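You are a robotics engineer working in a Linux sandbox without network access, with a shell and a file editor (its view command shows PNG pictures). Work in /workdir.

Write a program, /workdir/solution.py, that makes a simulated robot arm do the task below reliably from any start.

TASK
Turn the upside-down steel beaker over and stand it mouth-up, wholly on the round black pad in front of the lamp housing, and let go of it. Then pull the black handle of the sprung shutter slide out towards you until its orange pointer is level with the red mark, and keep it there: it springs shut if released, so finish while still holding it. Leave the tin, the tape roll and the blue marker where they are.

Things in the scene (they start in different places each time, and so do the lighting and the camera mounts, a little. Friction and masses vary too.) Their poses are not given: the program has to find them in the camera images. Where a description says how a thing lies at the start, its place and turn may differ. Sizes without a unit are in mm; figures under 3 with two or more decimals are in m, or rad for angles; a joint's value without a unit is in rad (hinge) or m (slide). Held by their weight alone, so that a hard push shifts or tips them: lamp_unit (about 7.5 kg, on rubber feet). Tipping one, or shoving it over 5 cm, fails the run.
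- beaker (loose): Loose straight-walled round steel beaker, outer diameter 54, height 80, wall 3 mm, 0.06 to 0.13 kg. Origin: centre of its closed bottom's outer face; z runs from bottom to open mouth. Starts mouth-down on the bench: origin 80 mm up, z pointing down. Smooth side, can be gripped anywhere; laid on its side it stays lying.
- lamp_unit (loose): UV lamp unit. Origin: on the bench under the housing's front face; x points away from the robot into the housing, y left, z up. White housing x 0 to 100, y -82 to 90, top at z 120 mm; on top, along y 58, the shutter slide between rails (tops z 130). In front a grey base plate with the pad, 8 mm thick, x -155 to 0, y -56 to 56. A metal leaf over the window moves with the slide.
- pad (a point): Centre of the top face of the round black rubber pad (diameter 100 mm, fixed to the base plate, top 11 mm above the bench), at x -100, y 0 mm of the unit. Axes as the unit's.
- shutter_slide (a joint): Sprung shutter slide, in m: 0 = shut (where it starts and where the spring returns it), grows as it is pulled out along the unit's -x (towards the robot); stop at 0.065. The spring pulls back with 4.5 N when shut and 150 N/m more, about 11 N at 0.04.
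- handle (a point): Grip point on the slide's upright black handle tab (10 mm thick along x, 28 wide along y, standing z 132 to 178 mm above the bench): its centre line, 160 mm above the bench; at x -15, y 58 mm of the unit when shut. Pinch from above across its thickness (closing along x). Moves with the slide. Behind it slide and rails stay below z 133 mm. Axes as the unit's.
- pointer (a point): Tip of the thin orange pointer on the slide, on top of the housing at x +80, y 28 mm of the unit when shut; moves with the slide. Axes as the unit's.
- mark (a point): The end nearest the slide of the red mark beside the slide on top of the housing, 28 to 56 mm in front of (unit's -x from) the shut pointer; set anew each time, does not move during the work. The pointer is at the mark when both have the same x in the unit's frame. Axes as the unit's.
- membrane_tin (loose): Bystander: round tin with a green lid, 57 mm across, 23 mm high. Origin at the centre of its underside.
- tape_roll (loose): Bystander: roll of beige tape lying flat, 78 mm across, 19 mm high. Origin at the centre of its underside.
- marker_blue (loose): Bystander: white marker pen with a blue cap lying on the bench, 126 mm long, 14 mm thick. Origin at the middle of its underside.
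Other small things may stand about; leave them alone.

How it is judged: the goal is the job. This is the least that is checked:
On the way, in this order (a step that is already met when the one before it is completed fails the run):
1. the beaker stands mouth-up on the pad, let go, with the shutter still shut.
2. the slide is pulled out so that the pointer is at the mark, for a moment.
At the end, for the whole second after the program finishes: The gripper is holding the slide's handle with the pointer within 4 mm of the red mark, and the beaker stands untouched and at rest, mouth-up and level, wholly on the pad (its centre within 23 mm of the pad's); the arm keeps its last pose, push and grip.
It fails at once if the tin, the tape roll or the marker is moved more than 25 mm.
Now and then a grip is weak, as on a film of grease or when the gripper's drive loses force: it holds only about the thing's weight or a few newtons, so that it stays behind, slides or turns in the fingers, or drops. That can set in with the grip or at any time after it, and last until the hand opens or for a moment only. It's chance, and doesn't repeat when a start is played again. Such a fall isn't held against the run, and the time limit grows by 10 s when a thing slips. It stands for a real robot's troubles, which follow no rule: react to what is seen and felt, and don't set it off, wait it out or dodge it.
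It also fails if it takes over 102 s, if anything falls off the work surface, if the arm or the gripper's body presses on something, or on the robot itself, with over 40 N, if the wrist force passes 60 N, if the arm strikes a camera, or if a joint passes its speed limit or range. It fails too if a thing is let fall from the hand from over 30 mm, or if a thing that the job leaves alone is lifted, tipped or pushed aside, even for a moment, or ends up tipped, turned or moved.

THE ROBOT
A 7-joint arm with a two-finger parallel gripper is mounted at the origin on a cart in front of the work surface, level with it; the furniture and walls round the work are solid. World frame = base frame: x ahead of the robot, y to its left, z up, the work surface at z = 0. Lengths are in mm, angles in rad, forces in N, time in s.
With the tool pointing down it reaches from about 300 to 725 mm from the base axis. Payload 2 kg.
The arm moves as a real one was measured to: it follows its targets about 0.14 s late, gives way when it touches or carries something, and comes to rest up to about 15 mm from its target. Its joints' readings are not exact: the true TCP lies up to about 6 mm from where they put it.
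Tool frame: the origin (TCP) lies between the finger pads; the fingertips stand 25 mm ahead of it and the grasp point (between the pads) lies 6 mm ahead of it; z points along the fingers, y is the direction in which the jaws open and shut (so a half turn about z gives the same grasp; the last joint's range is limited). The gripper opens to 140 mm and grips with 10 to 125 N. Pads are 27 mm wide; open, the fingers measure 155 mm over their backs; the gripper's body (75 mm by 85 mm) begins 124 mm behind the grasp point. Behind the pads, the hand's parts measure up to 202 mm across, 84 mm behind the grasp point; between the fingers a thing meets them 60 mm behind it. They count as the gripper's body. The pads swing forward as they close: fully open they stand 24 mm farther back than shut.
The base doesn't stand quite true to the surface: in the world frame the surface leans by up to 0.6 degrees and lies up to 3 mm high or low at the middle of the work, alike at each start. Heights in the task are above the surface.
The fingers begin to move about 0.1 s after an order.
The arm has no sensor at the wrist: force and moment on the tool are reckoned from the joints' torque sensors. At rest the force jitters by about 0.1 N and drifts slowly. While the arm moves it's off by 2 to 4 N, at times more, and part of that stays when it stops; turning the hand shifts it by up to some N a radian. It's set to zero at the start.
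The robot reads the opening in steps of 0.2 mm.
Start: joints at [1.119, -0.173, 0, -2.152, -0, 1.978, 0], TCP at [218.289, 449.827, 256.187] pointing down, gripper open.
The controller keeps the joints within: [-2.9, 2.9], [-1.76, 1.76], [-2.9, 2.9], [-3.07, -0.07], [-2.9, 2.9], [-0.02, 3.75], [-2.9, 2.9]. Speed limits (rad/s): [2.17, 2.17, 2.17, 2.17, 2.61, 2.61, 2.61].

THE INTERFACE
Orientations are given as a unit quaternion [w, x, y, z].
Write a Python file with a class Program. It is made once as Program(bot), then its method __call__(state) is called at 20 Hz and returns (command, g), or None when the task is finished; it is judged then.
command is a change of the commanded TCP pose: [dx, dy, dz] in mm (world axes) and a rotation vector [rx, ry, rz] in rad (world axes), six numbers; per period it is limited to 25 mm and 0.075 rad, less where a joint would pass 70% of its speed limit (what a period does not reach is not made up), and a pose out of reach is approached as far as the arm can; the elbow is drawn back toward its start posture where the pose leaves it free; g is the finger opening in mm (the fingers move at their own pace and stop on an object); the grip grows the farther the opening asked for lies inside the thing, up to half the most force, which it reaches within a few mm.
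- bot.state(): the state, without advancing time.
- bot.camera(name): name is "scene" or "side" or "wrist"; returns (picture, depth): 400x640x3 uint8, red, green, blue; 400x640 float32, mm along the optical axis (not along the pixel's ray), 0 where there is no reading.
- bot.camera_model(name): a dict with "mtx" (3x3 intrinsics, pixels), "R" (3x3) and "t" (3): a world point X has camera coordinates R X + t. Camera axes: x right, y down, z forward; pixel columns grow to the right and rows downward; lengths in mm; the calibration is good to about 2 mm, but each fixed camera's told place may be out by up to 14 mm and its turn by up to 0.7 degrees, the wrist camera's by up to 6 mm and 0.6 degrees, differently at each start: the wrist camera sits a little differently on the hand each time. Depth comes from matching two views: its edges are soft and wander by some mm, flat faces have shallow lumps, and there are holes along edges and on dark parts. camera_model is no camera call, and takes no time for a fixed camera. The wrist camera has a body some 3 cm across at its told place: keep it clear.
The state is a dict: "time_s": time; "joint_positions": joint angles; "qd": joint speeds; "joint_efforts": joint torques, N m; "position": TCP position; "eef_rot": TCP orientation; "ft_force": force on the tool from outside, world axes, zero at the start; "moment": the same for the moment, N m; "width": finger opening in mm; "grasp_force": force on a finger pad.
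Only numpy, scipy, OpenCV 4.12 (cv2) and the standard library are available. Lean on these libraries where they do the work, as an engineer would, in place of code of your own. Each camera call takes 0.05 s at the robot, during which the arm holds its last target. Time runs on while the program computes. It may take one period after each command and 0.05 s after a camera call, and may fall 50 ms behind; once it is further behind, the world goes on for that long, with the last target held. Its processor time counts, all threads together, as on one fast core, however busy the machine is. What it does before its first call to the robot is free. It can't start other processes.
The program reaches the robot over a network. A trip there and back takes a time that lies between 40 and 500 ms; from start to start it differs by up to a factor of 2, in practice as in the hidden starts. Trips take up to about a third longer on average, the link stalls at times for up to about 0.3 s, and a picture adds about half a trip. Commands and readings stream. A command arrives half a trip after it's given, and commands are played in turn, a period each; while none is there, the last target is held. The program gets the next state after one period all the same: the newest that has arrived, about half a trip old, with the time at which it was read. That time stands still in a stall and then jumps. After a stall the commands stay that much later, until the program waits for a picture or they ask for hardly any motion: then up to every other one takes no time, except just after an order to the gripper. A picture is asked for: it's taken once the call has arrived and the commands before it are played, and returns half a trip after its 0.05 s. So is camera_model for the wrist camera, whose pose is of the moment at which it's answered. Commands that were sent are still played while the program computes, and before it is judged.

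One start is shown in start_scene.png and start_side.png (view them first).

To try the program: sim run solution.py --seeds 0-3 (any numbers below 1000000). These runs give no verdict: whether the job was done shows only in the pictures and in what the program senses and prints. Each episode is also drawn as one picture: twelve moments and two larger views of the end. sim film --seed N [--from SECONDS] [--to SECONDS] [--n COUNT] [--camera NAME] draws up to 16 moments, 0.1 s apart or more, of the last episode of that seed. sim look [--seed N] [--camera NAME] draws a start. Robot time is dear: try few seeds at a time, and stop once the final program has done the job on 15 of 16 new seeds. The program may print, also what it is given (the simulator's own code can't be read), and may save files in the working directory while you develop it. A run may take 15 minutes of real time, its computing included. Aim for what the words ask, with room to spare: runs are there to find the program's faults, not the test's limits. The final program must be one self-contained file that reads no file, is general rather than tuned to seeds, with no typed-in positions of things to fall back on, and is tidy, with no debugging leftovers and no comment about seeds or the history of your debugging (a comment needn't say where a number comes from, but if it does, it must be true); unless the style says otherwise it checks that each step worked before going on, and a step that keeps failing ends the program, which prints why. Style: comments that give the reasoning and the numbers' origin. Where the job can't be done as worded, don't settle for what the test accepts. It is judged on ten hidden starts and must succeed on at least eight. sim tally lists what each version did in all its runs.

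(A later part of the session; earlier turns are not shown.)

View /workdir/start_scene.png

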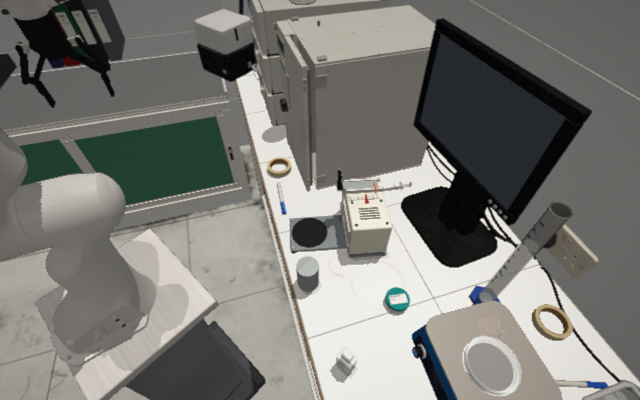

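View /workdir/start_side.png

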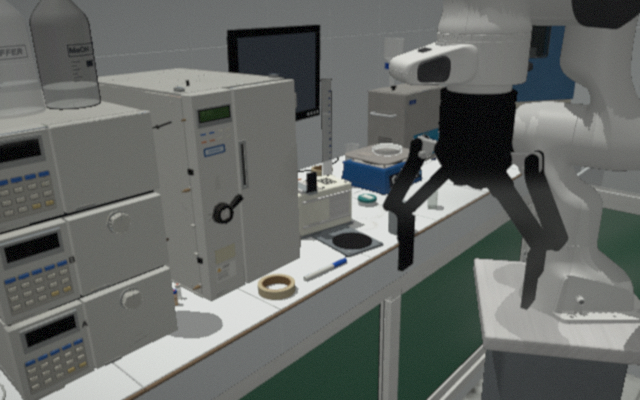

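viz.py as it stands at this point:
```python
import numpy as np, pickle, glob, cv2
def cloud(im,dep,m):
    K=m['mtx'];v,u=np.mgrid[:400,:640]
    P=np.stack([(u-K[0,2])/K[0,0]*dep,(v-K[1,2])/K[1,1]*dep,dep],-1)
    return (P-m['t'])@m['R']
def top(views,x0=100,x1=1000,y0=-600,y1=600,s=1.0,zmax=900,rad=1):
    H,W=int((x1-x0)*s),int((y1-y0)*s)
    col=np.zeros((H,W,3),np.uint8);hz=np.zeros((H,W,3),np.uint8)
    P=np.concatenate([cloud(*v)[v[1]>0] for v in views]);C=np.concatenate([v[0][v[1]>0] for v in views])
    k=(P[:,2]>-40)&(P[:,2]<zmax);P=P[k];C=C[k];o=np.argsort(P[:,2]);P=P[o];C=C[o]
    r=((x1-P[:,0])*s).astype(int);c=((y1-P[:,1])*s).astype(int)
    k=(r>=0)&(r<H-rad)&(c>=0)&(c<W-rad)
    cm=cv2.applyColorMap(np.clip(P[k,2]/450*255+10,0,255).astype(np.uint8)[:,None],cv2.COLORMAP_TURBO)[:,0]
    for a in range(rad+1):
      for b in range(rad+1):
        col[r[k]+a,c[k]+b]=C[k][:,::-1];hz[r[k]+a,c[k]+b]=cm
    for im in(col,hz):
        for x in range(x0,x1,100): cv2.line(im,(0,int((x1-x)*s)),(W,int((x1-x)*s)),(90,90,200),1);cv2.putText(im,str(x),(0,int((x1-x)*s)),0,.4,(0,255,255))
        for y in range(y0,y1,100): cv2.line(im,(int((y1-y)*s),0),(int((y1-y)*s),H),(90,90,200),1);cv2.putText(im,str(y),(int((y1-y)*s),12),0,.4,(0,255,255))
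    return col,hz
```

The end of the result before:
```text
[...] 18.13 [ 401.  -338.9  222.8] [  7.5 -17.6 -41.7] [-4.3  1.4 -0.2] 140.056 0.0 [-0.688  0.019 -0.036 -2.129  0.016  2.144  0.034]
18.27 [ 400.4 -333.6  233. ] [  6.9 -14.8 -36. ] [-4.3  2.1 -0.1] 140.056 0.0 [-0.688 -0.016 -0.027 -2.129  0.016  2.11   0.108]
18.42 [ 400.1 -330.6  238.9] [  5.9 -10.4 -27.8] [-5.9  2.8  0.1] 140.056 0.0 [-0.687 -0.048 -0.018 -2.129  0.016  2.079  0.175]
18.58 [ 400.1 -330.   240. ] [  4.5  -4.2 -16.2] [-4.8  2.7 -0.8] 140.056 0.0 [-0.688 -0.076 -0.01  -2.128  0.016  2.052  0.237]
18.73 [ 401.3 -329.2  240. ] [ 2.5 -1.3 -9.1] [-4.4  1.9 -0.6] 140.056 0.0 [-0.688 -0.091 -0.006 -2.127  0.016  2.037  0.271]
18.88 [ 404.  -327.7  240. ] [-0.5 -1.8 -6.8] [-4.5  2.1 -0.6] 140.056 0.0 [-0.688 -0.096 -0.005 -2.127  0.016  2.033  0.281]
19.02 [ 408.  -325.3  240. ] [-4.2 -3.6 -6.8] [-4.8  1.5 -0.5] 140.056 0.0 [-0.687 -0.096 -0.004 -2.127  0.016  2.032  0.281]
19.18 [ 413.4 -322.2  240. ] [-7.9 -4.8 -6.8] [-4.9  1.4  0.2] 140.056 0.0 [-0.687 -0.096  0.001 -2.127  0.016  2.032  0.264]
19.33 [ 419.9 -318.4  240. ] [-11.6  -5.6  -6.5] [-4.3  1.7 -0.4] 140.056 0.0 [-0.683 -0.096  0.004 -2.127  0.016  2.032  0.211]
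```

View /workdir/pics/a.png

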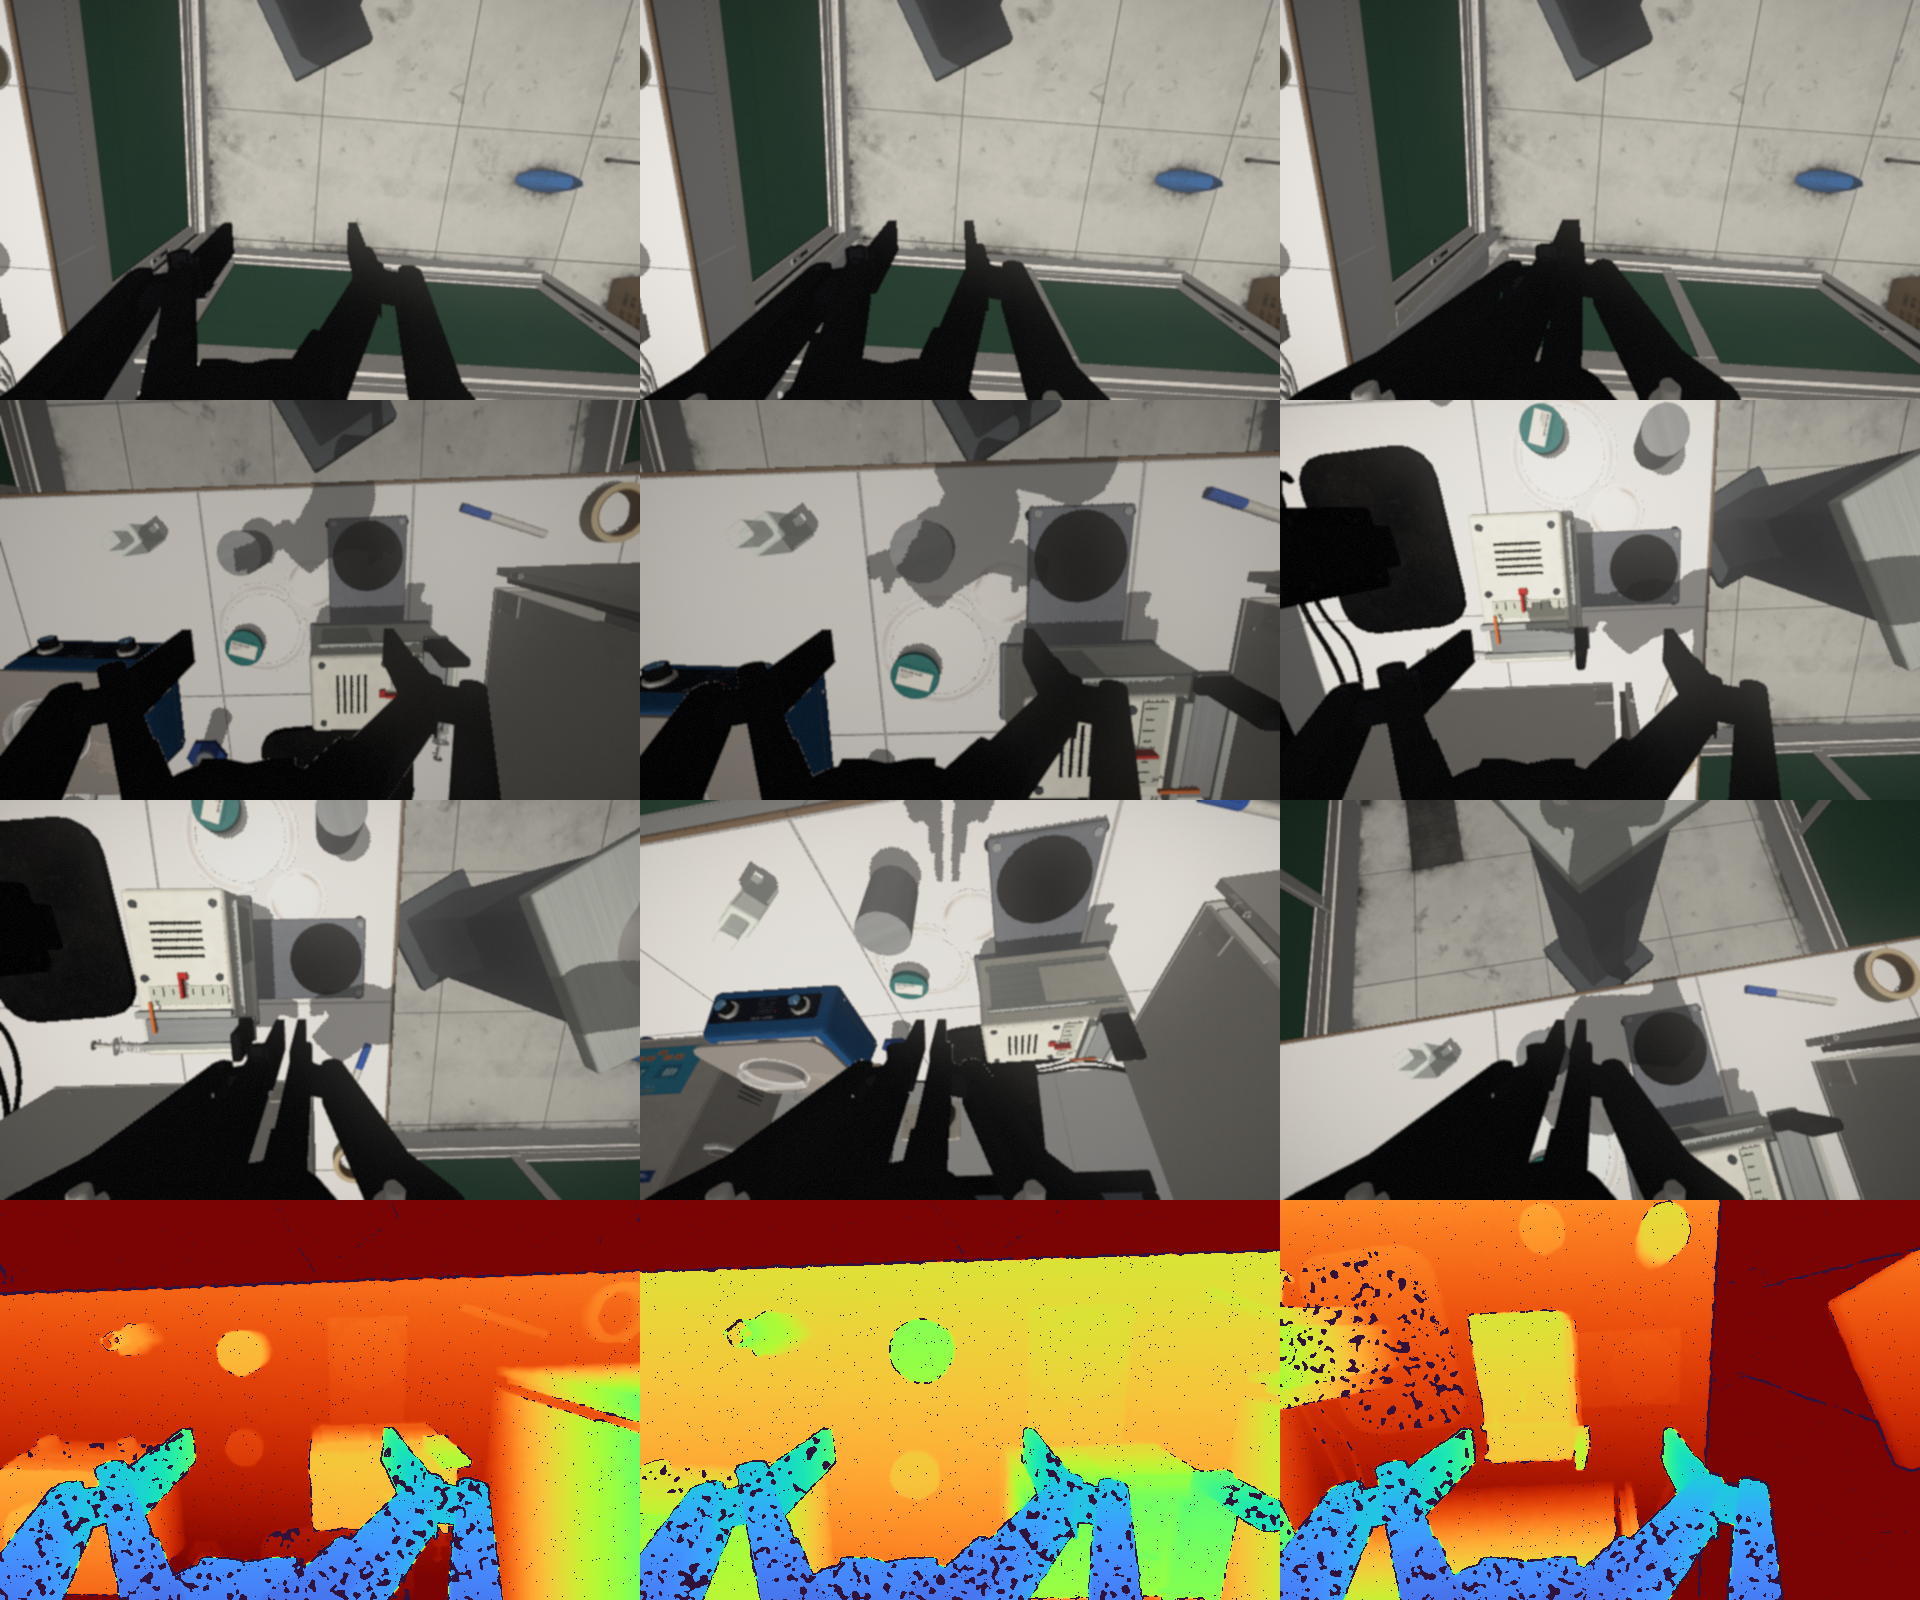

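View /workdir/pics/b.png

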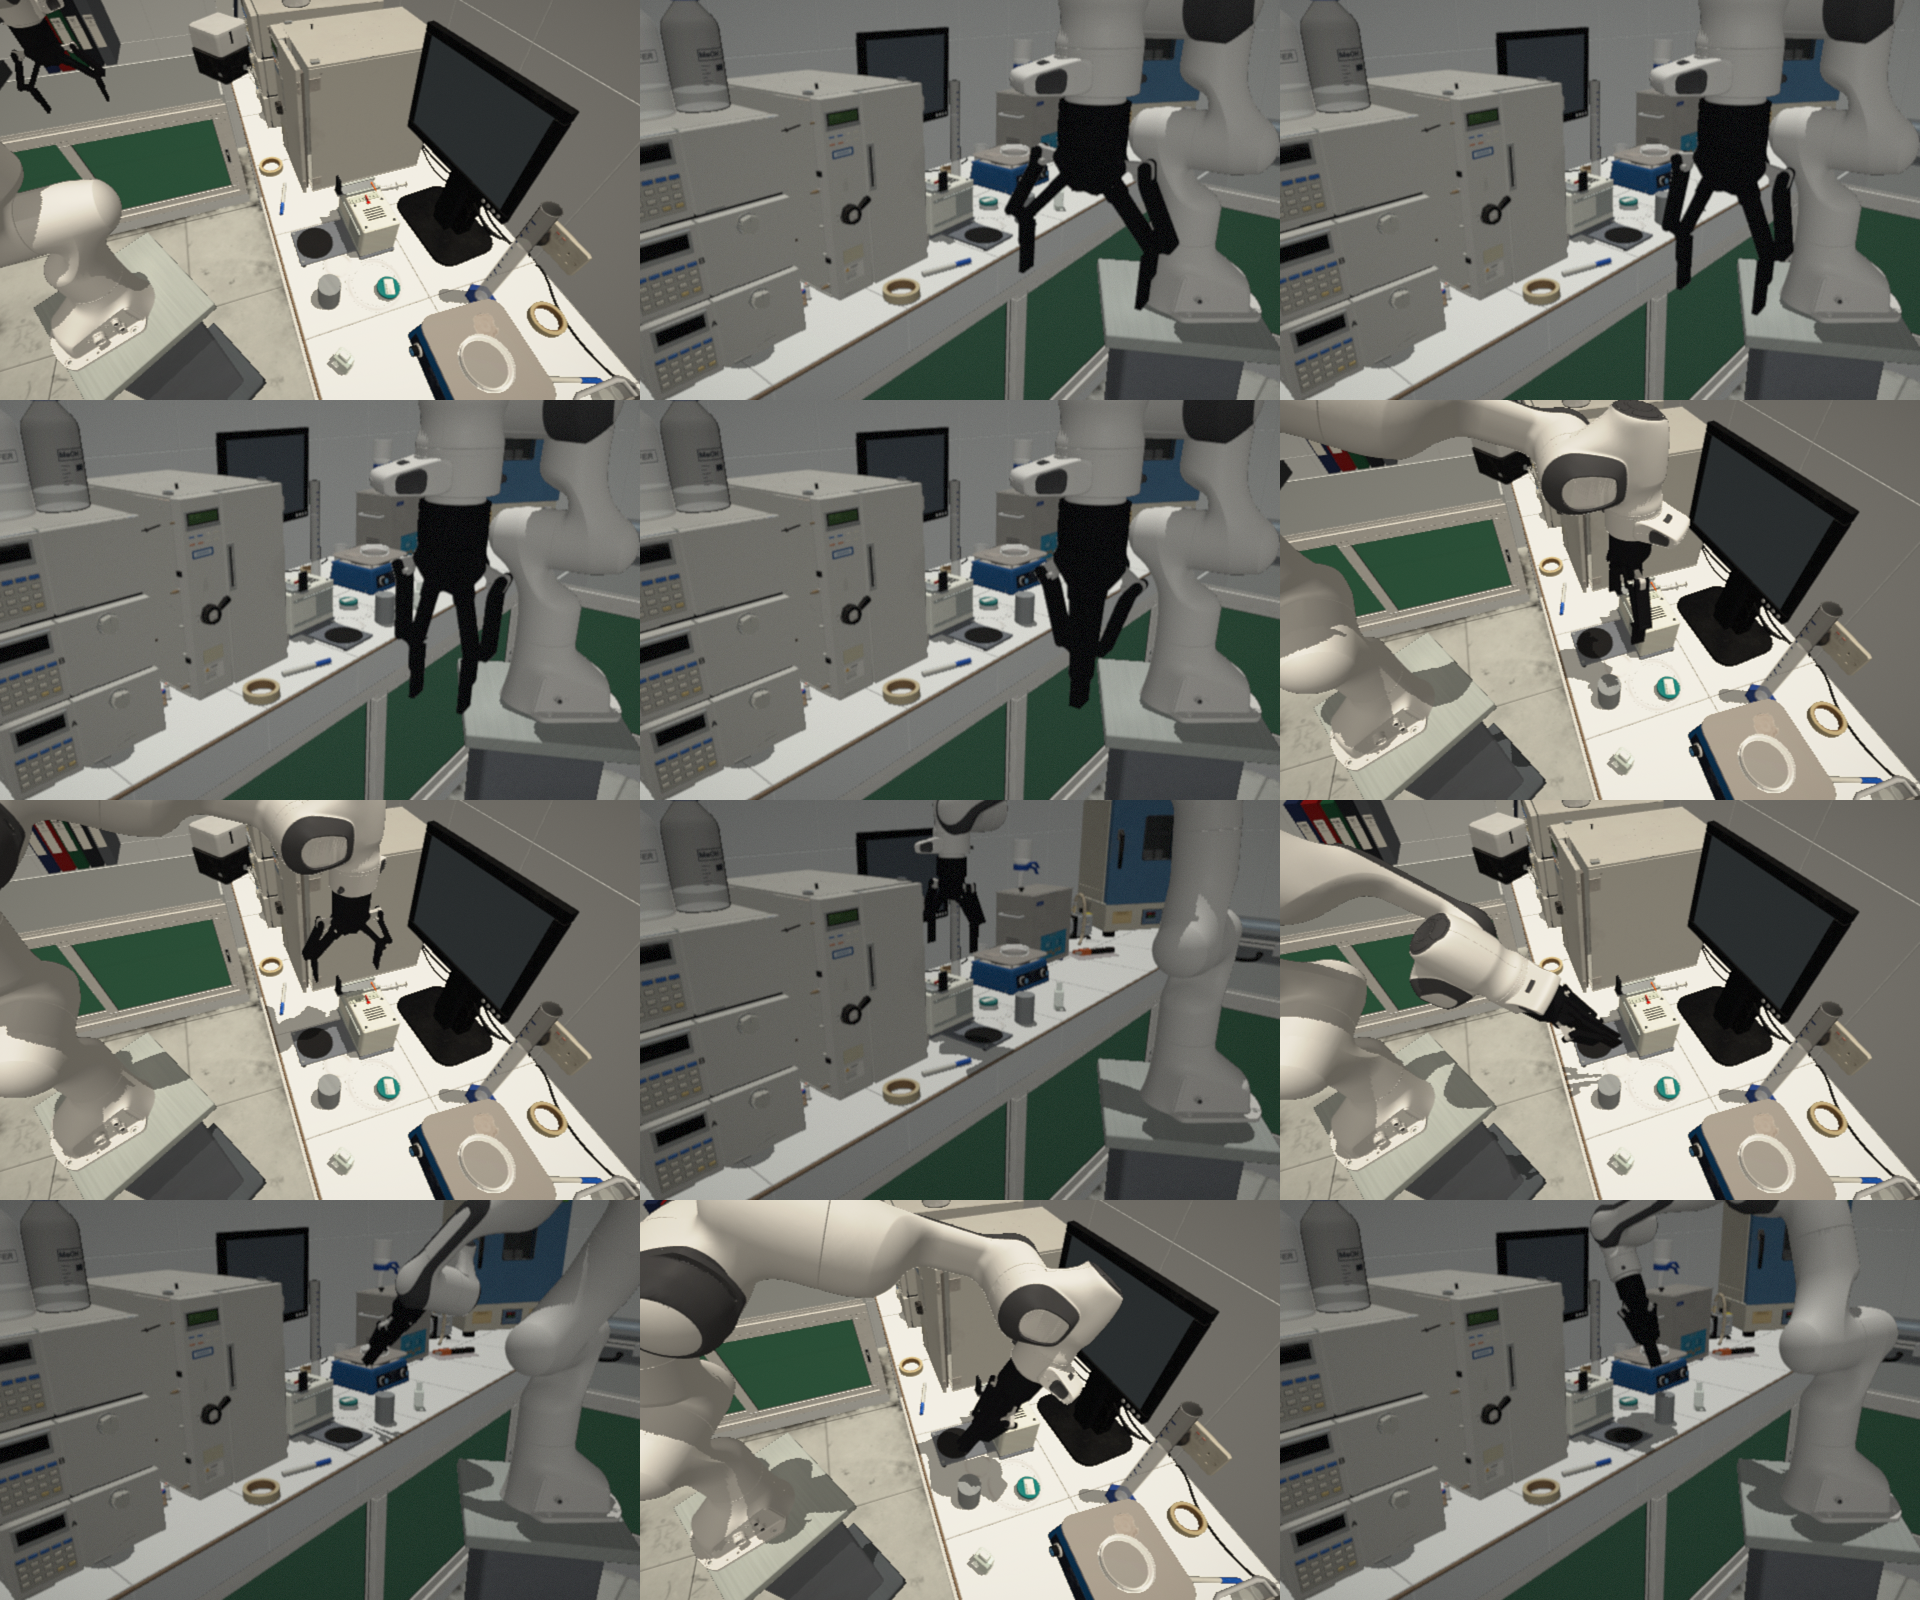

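```bash
cd /workdir; cat > kin.py <<'E'
import numpy as np
from scipy.spatial.transform import Rotation as Ro
DH=[(0,333,0),(0,0,-1),(0,316,1),(82.5,0,1),(-82.5,384,-1),(0,0,1),(88,0,1)]
Q0=np.array([1.119,-.173,0,-2.152,0,1.978,0])
def frames(q):
    T=np.eye(4);F=[]
    for (a,d,s),t in zip(DH,q):
        ca,sa=1-abs(s),s;c,n=np.cos(t),np.sin(t)
        T=T@np.array([[c,-n,0,a],[n*ca,c*ca,-sa,-sa*d],[n*sa,c*sa,ca,ca*d],[0,0,0,1]]);F.append(T)
    return F
E
python3 - <<'E'
from viz import *
from kin import *
np.set_printoptions(suppress=True,linewidth=200,precision=4)
L=[pickle.load(open(f,'rb')) for f in sorted(glob.glob('data/p1*'))]
log,V=L[0]
for st,p,R,g in log[::100]:
    T=np.eye(4);T[:3,:3]=Ro.from_quat(st['eef_rot'],scalar_first=True).as_matrix();T[:3,3]=st['position']
    X=np.linalg.inv(frames(st['joint_positions'])[-1])@T;print(X[:3].ravel())
# hand in tool frame, wrist cam + side cam
ims=[]
for log,V in L:
  row=[]
  for i in (2,4,6,8):
    n,v,st=V[i];R=Ro.from_quat(st['eef_rot'],scalar_first=True).as_matrix()
    im=np.zeros((640,480,3),np.uint8)
    for v,col in((V[i-1][1],(0,0,255)),(v,(0,255,0))):
      P=(cloud(*v)[v[1]>0]-st['position'])@R;P=P[(abs(P[:,0])<45)&(abs(P[:,1])<119)&(P[:,2]<59)&(P[:,2]>-259)]
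      im[((P[:,2]+260)*2).astype(int),((P[:,1]+120)*2).astype(int)]=col
    for z in range(-250,60,50):cv2.line(im,(0,(z+260)*2),(480,(z+260)*2),(80,80,80));cv2.putText(im,str(z),(0,(z+260)*2),0,.4,(0,255,255))
    for y in range(-100,101,50):cv2.line(im,((y+120)*2,0),((y+120)*2,640),(80,80,80))
    row.append(im)
  ims.append(np.hstack(row))
cv2.imwrite('pics/a.png',np.vstack(ims))
cv2.imwrite('pics/b.png',np.vstack([np.hstack([cv2.resize(V[i][1][0][r:r+120,c:c+130,::-1],None,fx=4,fy=4,interpolation=cv2.INTER_CUBIC) for i,r,c in((12,160,185),(15,150,130),(11,280,450),(16,190,390))]) for log,V in L]))
for i in (9,11,12,16,19):
    n,v,st=V[i];m=v[2];R=Ro.from_quat(st['eef_rot'],scalar_first=True).as_matrix()
    print(R.T@(-m['R'].T@m['t']-st['position']),Ro.from_matrix(R.T@m['R'].T).as_rotvec())
E
```

View /workdir/pics/a.png

View /workdir/pics/b.png

```text
[  1.      0.      0.      0.     -0.      1.     -0.     -0.     -0.      0.      1.    325.866]
[  1.      0.     -0.     -0.     -0.      1.     -0.     -0.      0.      0.      1.    325.866]
[  1.     -0.      0.      0.      0.      1.     -0.     -0.     -0.      0.      1.    325.866]
[  1.     -0.      0.      0.      0.      1.     -0.     -0.     -0.      0.      1.    325.866]
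[  1.     -0.      0.      0.      0.      1.     -0.     -0.     -0.      0.      1.    325.866]
[  1.     -0.      0.      0.      0.      1.     -0.     -0.      0.      0.      1.    325.866]
[ -80.949   -20.1852 -197.1727] [-0.1902  0.1912 -1.5614]
[ -80.952   -20.1779 -197.1755] [-0.1902  0.1912 -1.5613]
[ -80.9515  -20.1766 -197.1763] [-0.1902  0.1912 -1.5613]
[ -80.9527  -20.1765 -197.1744] [-0.1902  0.1912 -1.5613]
[ -80.9497  -20.1745 -197.1747] [-0.1902  0.1912 -1.5613]
```

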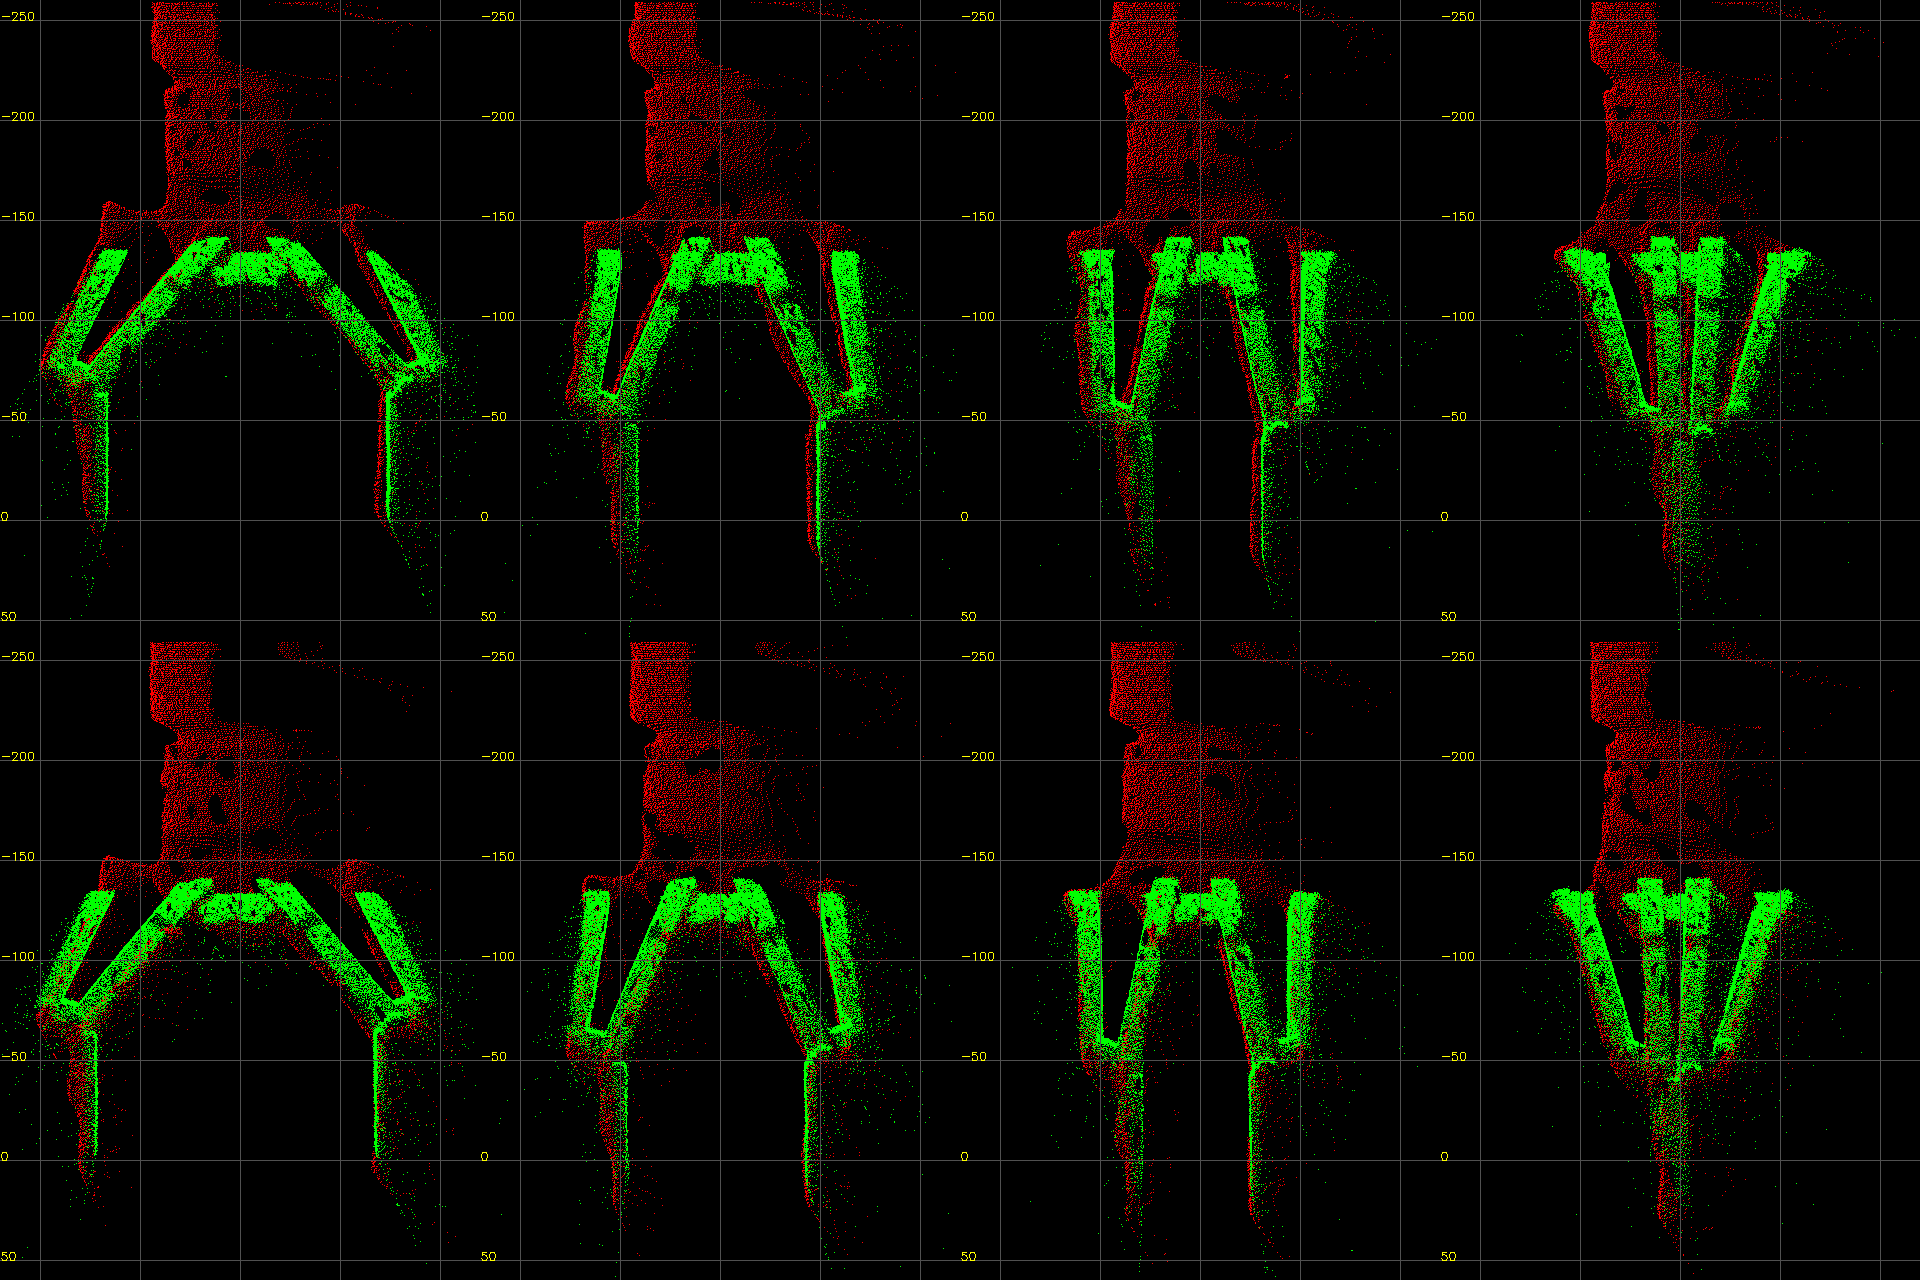

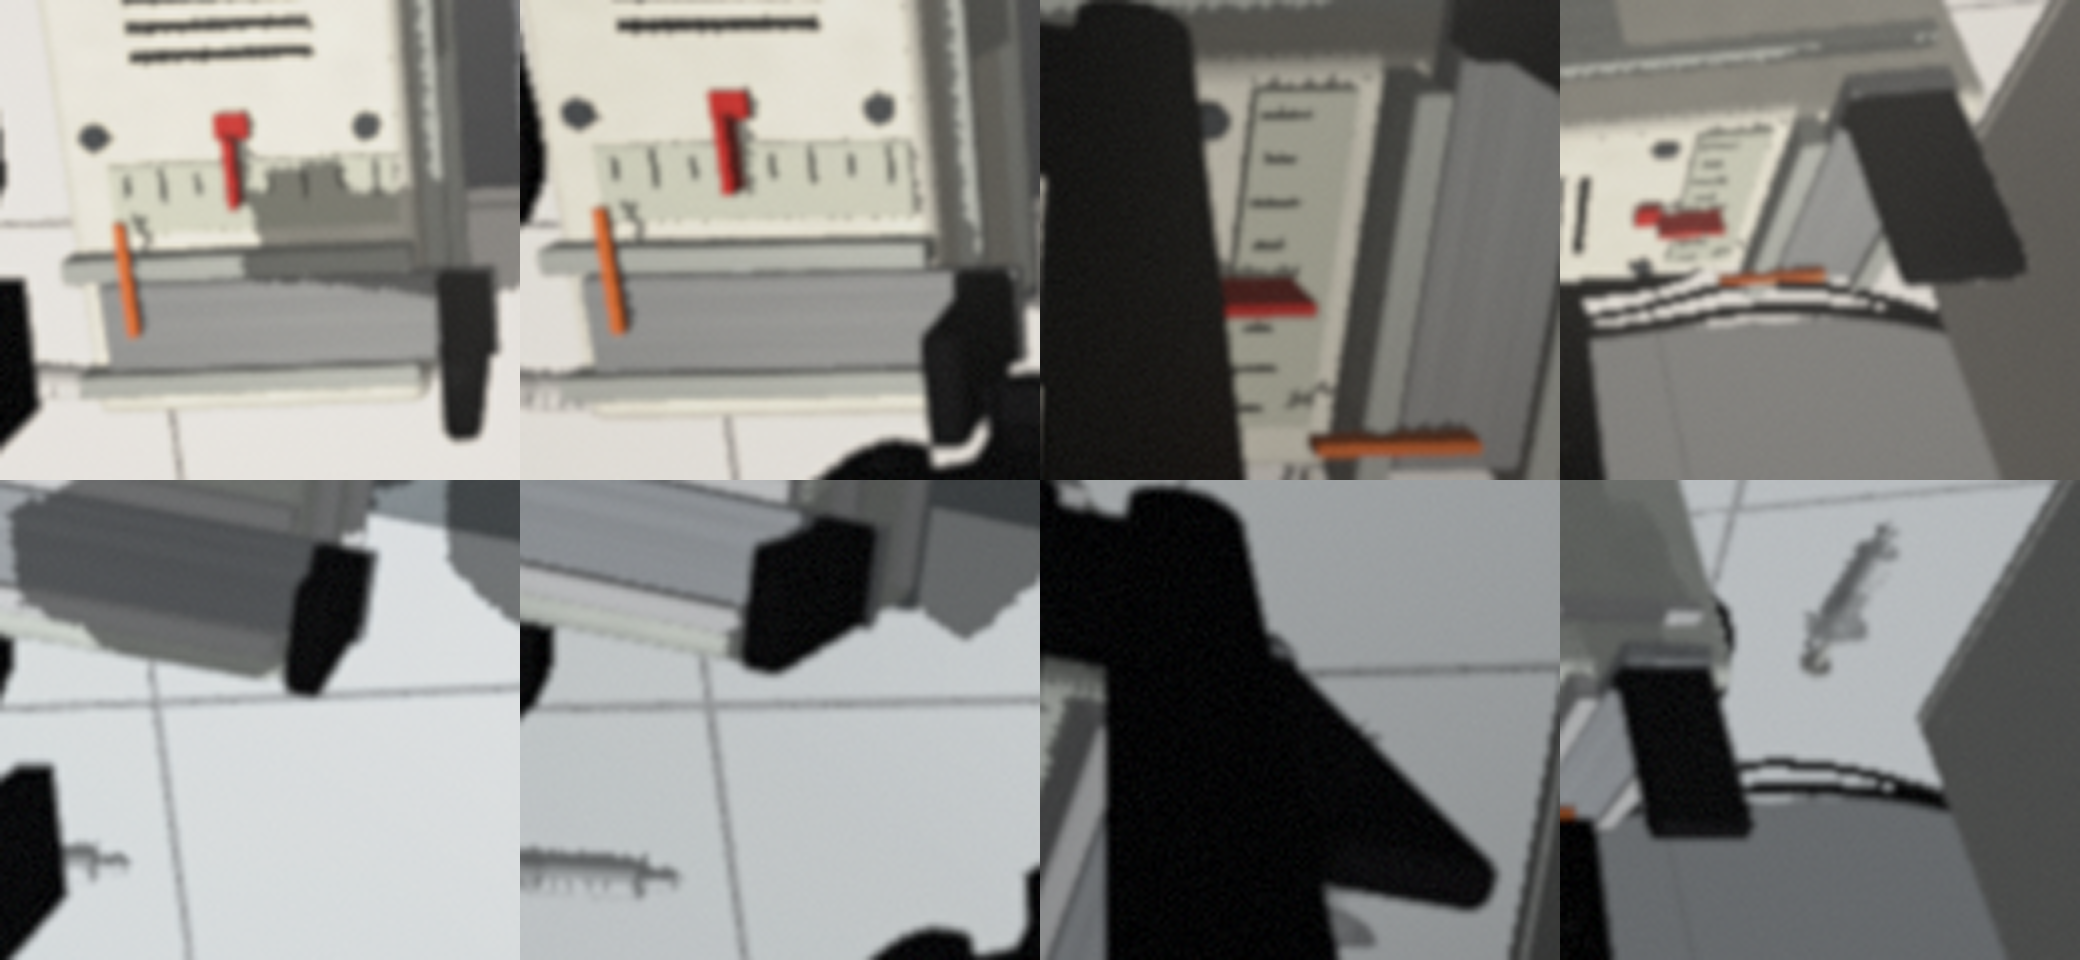

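```bash
cd /workdir; python3 - <<'E'
from viz import *
from kin import *
np.set_printoptions(suppress=True,linewidth=200,precision=3)
L=[pickle.load(open(f,'rb')) for f in sorted(glob.glob('data/p1*'))]
def plane(P):
    P=P[(abs(P[:,2])<30)&(np.hypot(P[:,0]-450,P[:,1]+300)<350)];A=np.c_[P[:,:2]-[450,-300],np.ones(len(P))];c=np.array([0,0,np.median(P[:,2])])
    for t in(12,6,3,3):
        k=abs(A@c-P[:,2])<t;c=np.linalg.lstsq(A[k],P[k,2],rcond=None)[0]
    return c,(A@c-P[:,2])[k].std()
ims=[]
for log,V in L:
  for i in (0,9,11,12,15,16,19):
    n,v,st=V[i];P=cloud(*v);c,s=plane(P[v[1]>0]);H=P[...,2]-(P[...,:2]-[450,-300])@c[:2]-c[2]
    hsv=cv2.cvtColor(v[0],cv2.COLOR_RGB2HSV);ok=(v[1]>0)&(H>100)&(H<150)&(np.hypot(P[...,0]-560,P[...,1]+300)<110)
    o=ok&(hsv[...,1]>130)&(hsv[...,0]>6)&(hsv[...,0]<20)&(hsv[...,2]>60);r=ok&(hsv[...,1]>130)&((hsv[...,0]<5)|(hsv[...,0]>172))&(hsv[...,2]>60)
    print(i,n,c,round(s,2),'top',np.median(H[ok]).round(1),[(m.sum(),np.percentile(H[m],[10,50,90]),np.median(hsv[m],0)) for m in(o,r) if m.any()])
    if i in(12,15): ims.append(cv2.resize(cv2.applyColorMap(np.clip((H[60:280,100:340]-100)*3,0,255).astype(np.uint8),cv2.COLORMAP_TURBO),None,fx=2,fy=2,interpolation=0))
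log,V=L[0]
def tri(obs):
    A=0;b=0;rays=[]
    for i,u,w in obs:
        m=V[i][1][2];o=-m['R'].T@m['t'];R=Ro.from_quat(V[i][2]['eef_rot'],scalar_first=True).as_matrix();o=o+R@[0,-3.7,0];d=m['R'].T@np.linalg.inv(m['mtx'])@[u-.4,w-.4,1];d/=np.linalg.norm(d);M=np.eye(3)-np.outer(d,d);A=A+M;b=b+M@o;rays.append((M,o))
    x=np.linalg.solve(A,b);return x,[np.linalg.norm(M@(x-o)).round(1) for M,o in rays]
f=lambda a,b,c,d:[(12,185+a[0]/4,160+a[1]/4),(15,130+(b[0]-520)/4,150+b[1]/4),(11,450+(c[0]-1040)/4,280+c[1]/4),(16,390+(d[0]-1560)/4,190+d[1]/4)]
print('ptr tip',tri(f((119,223),(599,208),(1316,450),(1722,283))))
print('ptr root',tri(f((134,338),(618,334),(1481,446),(1824,277))))
print('mark end',tri(f((234,210),(729,194),(1317,312),(1723,231))))
print('screw',tri(f((366,126),(879,108),(1210,121),(1665,150))))
cv2.imwrite('pics/a.png',np.hstack(ims))
E
```

View /workdir/pics/a.png

```text
0 scene [ 0.003  0.002 -4.84 ] 1.4 top 120.5 [(np.int64(14), array([128.584, 130.307, 132.393]), array([ 11. , 178.5, 201.5])), (np.int64(16), array([121.459, 124.705, 127.139]), array([  3. , 191.5, 190.5]))]
9 wrist [ 0.002 -0.003  0.73 ] 0.91 top 120.4 [(np.int64(71), array([123.366, 125.603, 129.89 ]), array([  1., 174., 132.]))]
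11 wrist [ 0.003 -0.003  1.491] 0.82 top 123.6 [(np.int64(203), array([130.192, 132.138, 133.11 ]), array([ 10., 174., 138.])), (np.int64(152), array([125.742, 128.832, 130.675]), array([  2., 150.,  82.]))]
12 wrist [ 0.002 -0.001  0.764] 0.94 top 120.8 [(np.int64(79), array([130.624, 131.934, 133.358]), array([ 10., 166., 206.])), (np.int64(94), array([123.59 , 127.596, 129.987]), array([  1. , 167.5, 185.5]))]
15 wrist [ 0.006 -0.001  0.5  ] 1.06 top 120.1 [(np.int64(109), array([129.784, 131.176, 132.148]), array([ 10., 179., 195.])), (np.int64(141), array([123.067, 125.91 , 129.537]), array([  1., 184., 175.]))]
16 wrist [-0.003 -0.008  0.765] 0.85 top 120.3 [(np.int64(23), array([119.132, 130.209, 131.869]), array([ 10., 141., 151.])), (np.int64(78), array([123.574, 126.766, 129.097]), array([  2. , 138.5, 127.5]))]
19 wrist [ 0.001 -0.005  1.083] 0.91 top 122.9 []
0 scene [-0.004  0.003 10.488] 1.39 top 120.6 [(np.int64(10), array([124.916, 128.533, 131.076]), array([ 10., 153., 210.])), (np.int64(10), array([122.875, 124.214, 124.694]), array([  1., 156., 191.]))]
9 wrist [-0.001 -0.008  3.346] 0.9 top 120.6 [(np.int64(27), array([128.575, 131.176, 132.333]), array([ 10., 173., 128.])), (np.int64(100), array([123.388, 126.515, 129.389]), array([  1. , 192.5, 106. ]))]
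11 wrist [-0.001 -0.008  3.259] 0.8 top 121.6 [(np.int64(57), array([126.045, 128.754, 130.478]), array([  1., 202.,  80.]))]
12 wrist [ 0.006 -0.006  3.549] 0.92 top 120.9 [(np.int64(89), array([130.032, 131.476, 132.878]), array([ 11., 174., 198.])), (np.int64(105), array([123.3  , 125.311, 129.21 ]), array([  0., 187.,  90.]))]
15 wrist [ 0.006 -0.005  3.403] 0.91 top 120.8 [(np.int64(132), array([130.318, 131.833, 132.774]), array([ 11., 184., 173.])), (np.int64(171), array([123.337, 126.658, 129.511]), array([  1., 196., 141.]))]
16 wrist [-0.006 -0.012  3.   ] 0.84 top 120.1 [(np.int64(20), array([123.133, 130.257, 130.7  ]), array([ 10. , 148. , 120.5])), (np.int64(72), array([123.791, 125.892, 128.236]), array([  1. , 190. ,  96.5]))]
19 wrist [-0.003 -0.008  2.892] 0.88 top 118.4 []
ptr tip (array([ 601.942, -295.976,  134.932]), [np.float64(1.3), np.float64(1.8), np.float64(1.6), np.float64(2.1)])
ptr root (array([ 618.479, -267.686,  135.148]), [np.float64(2.0), np.float64(2.0), np.float64(1.2), np.float64(3.2)])
mark end (array([ 573.856, -282.595,  132.41 ]), [np.float64(2.1), np.float64(1.9), np.float64(1.7), np.float64(3.2)])
screw (array([ 532.336, -281.347,  123.609]), [np.float64(1.7), np.float64(1.8), np.float64(1.2), np.float64(2.9)])
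```

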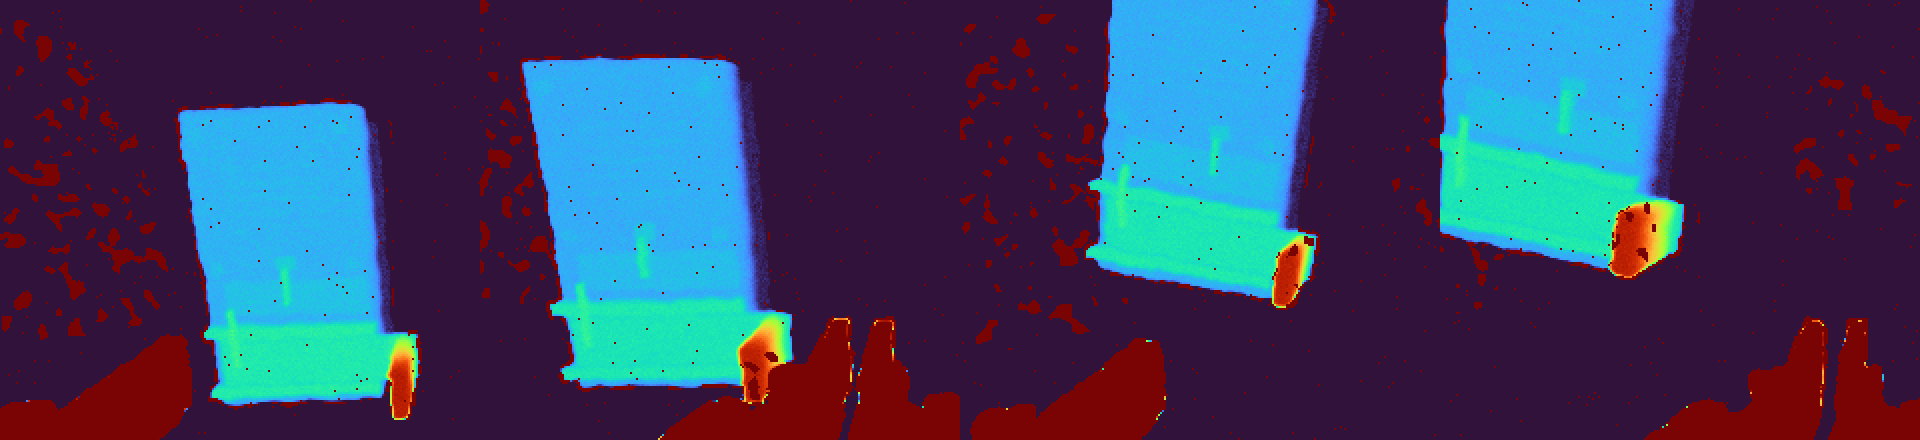

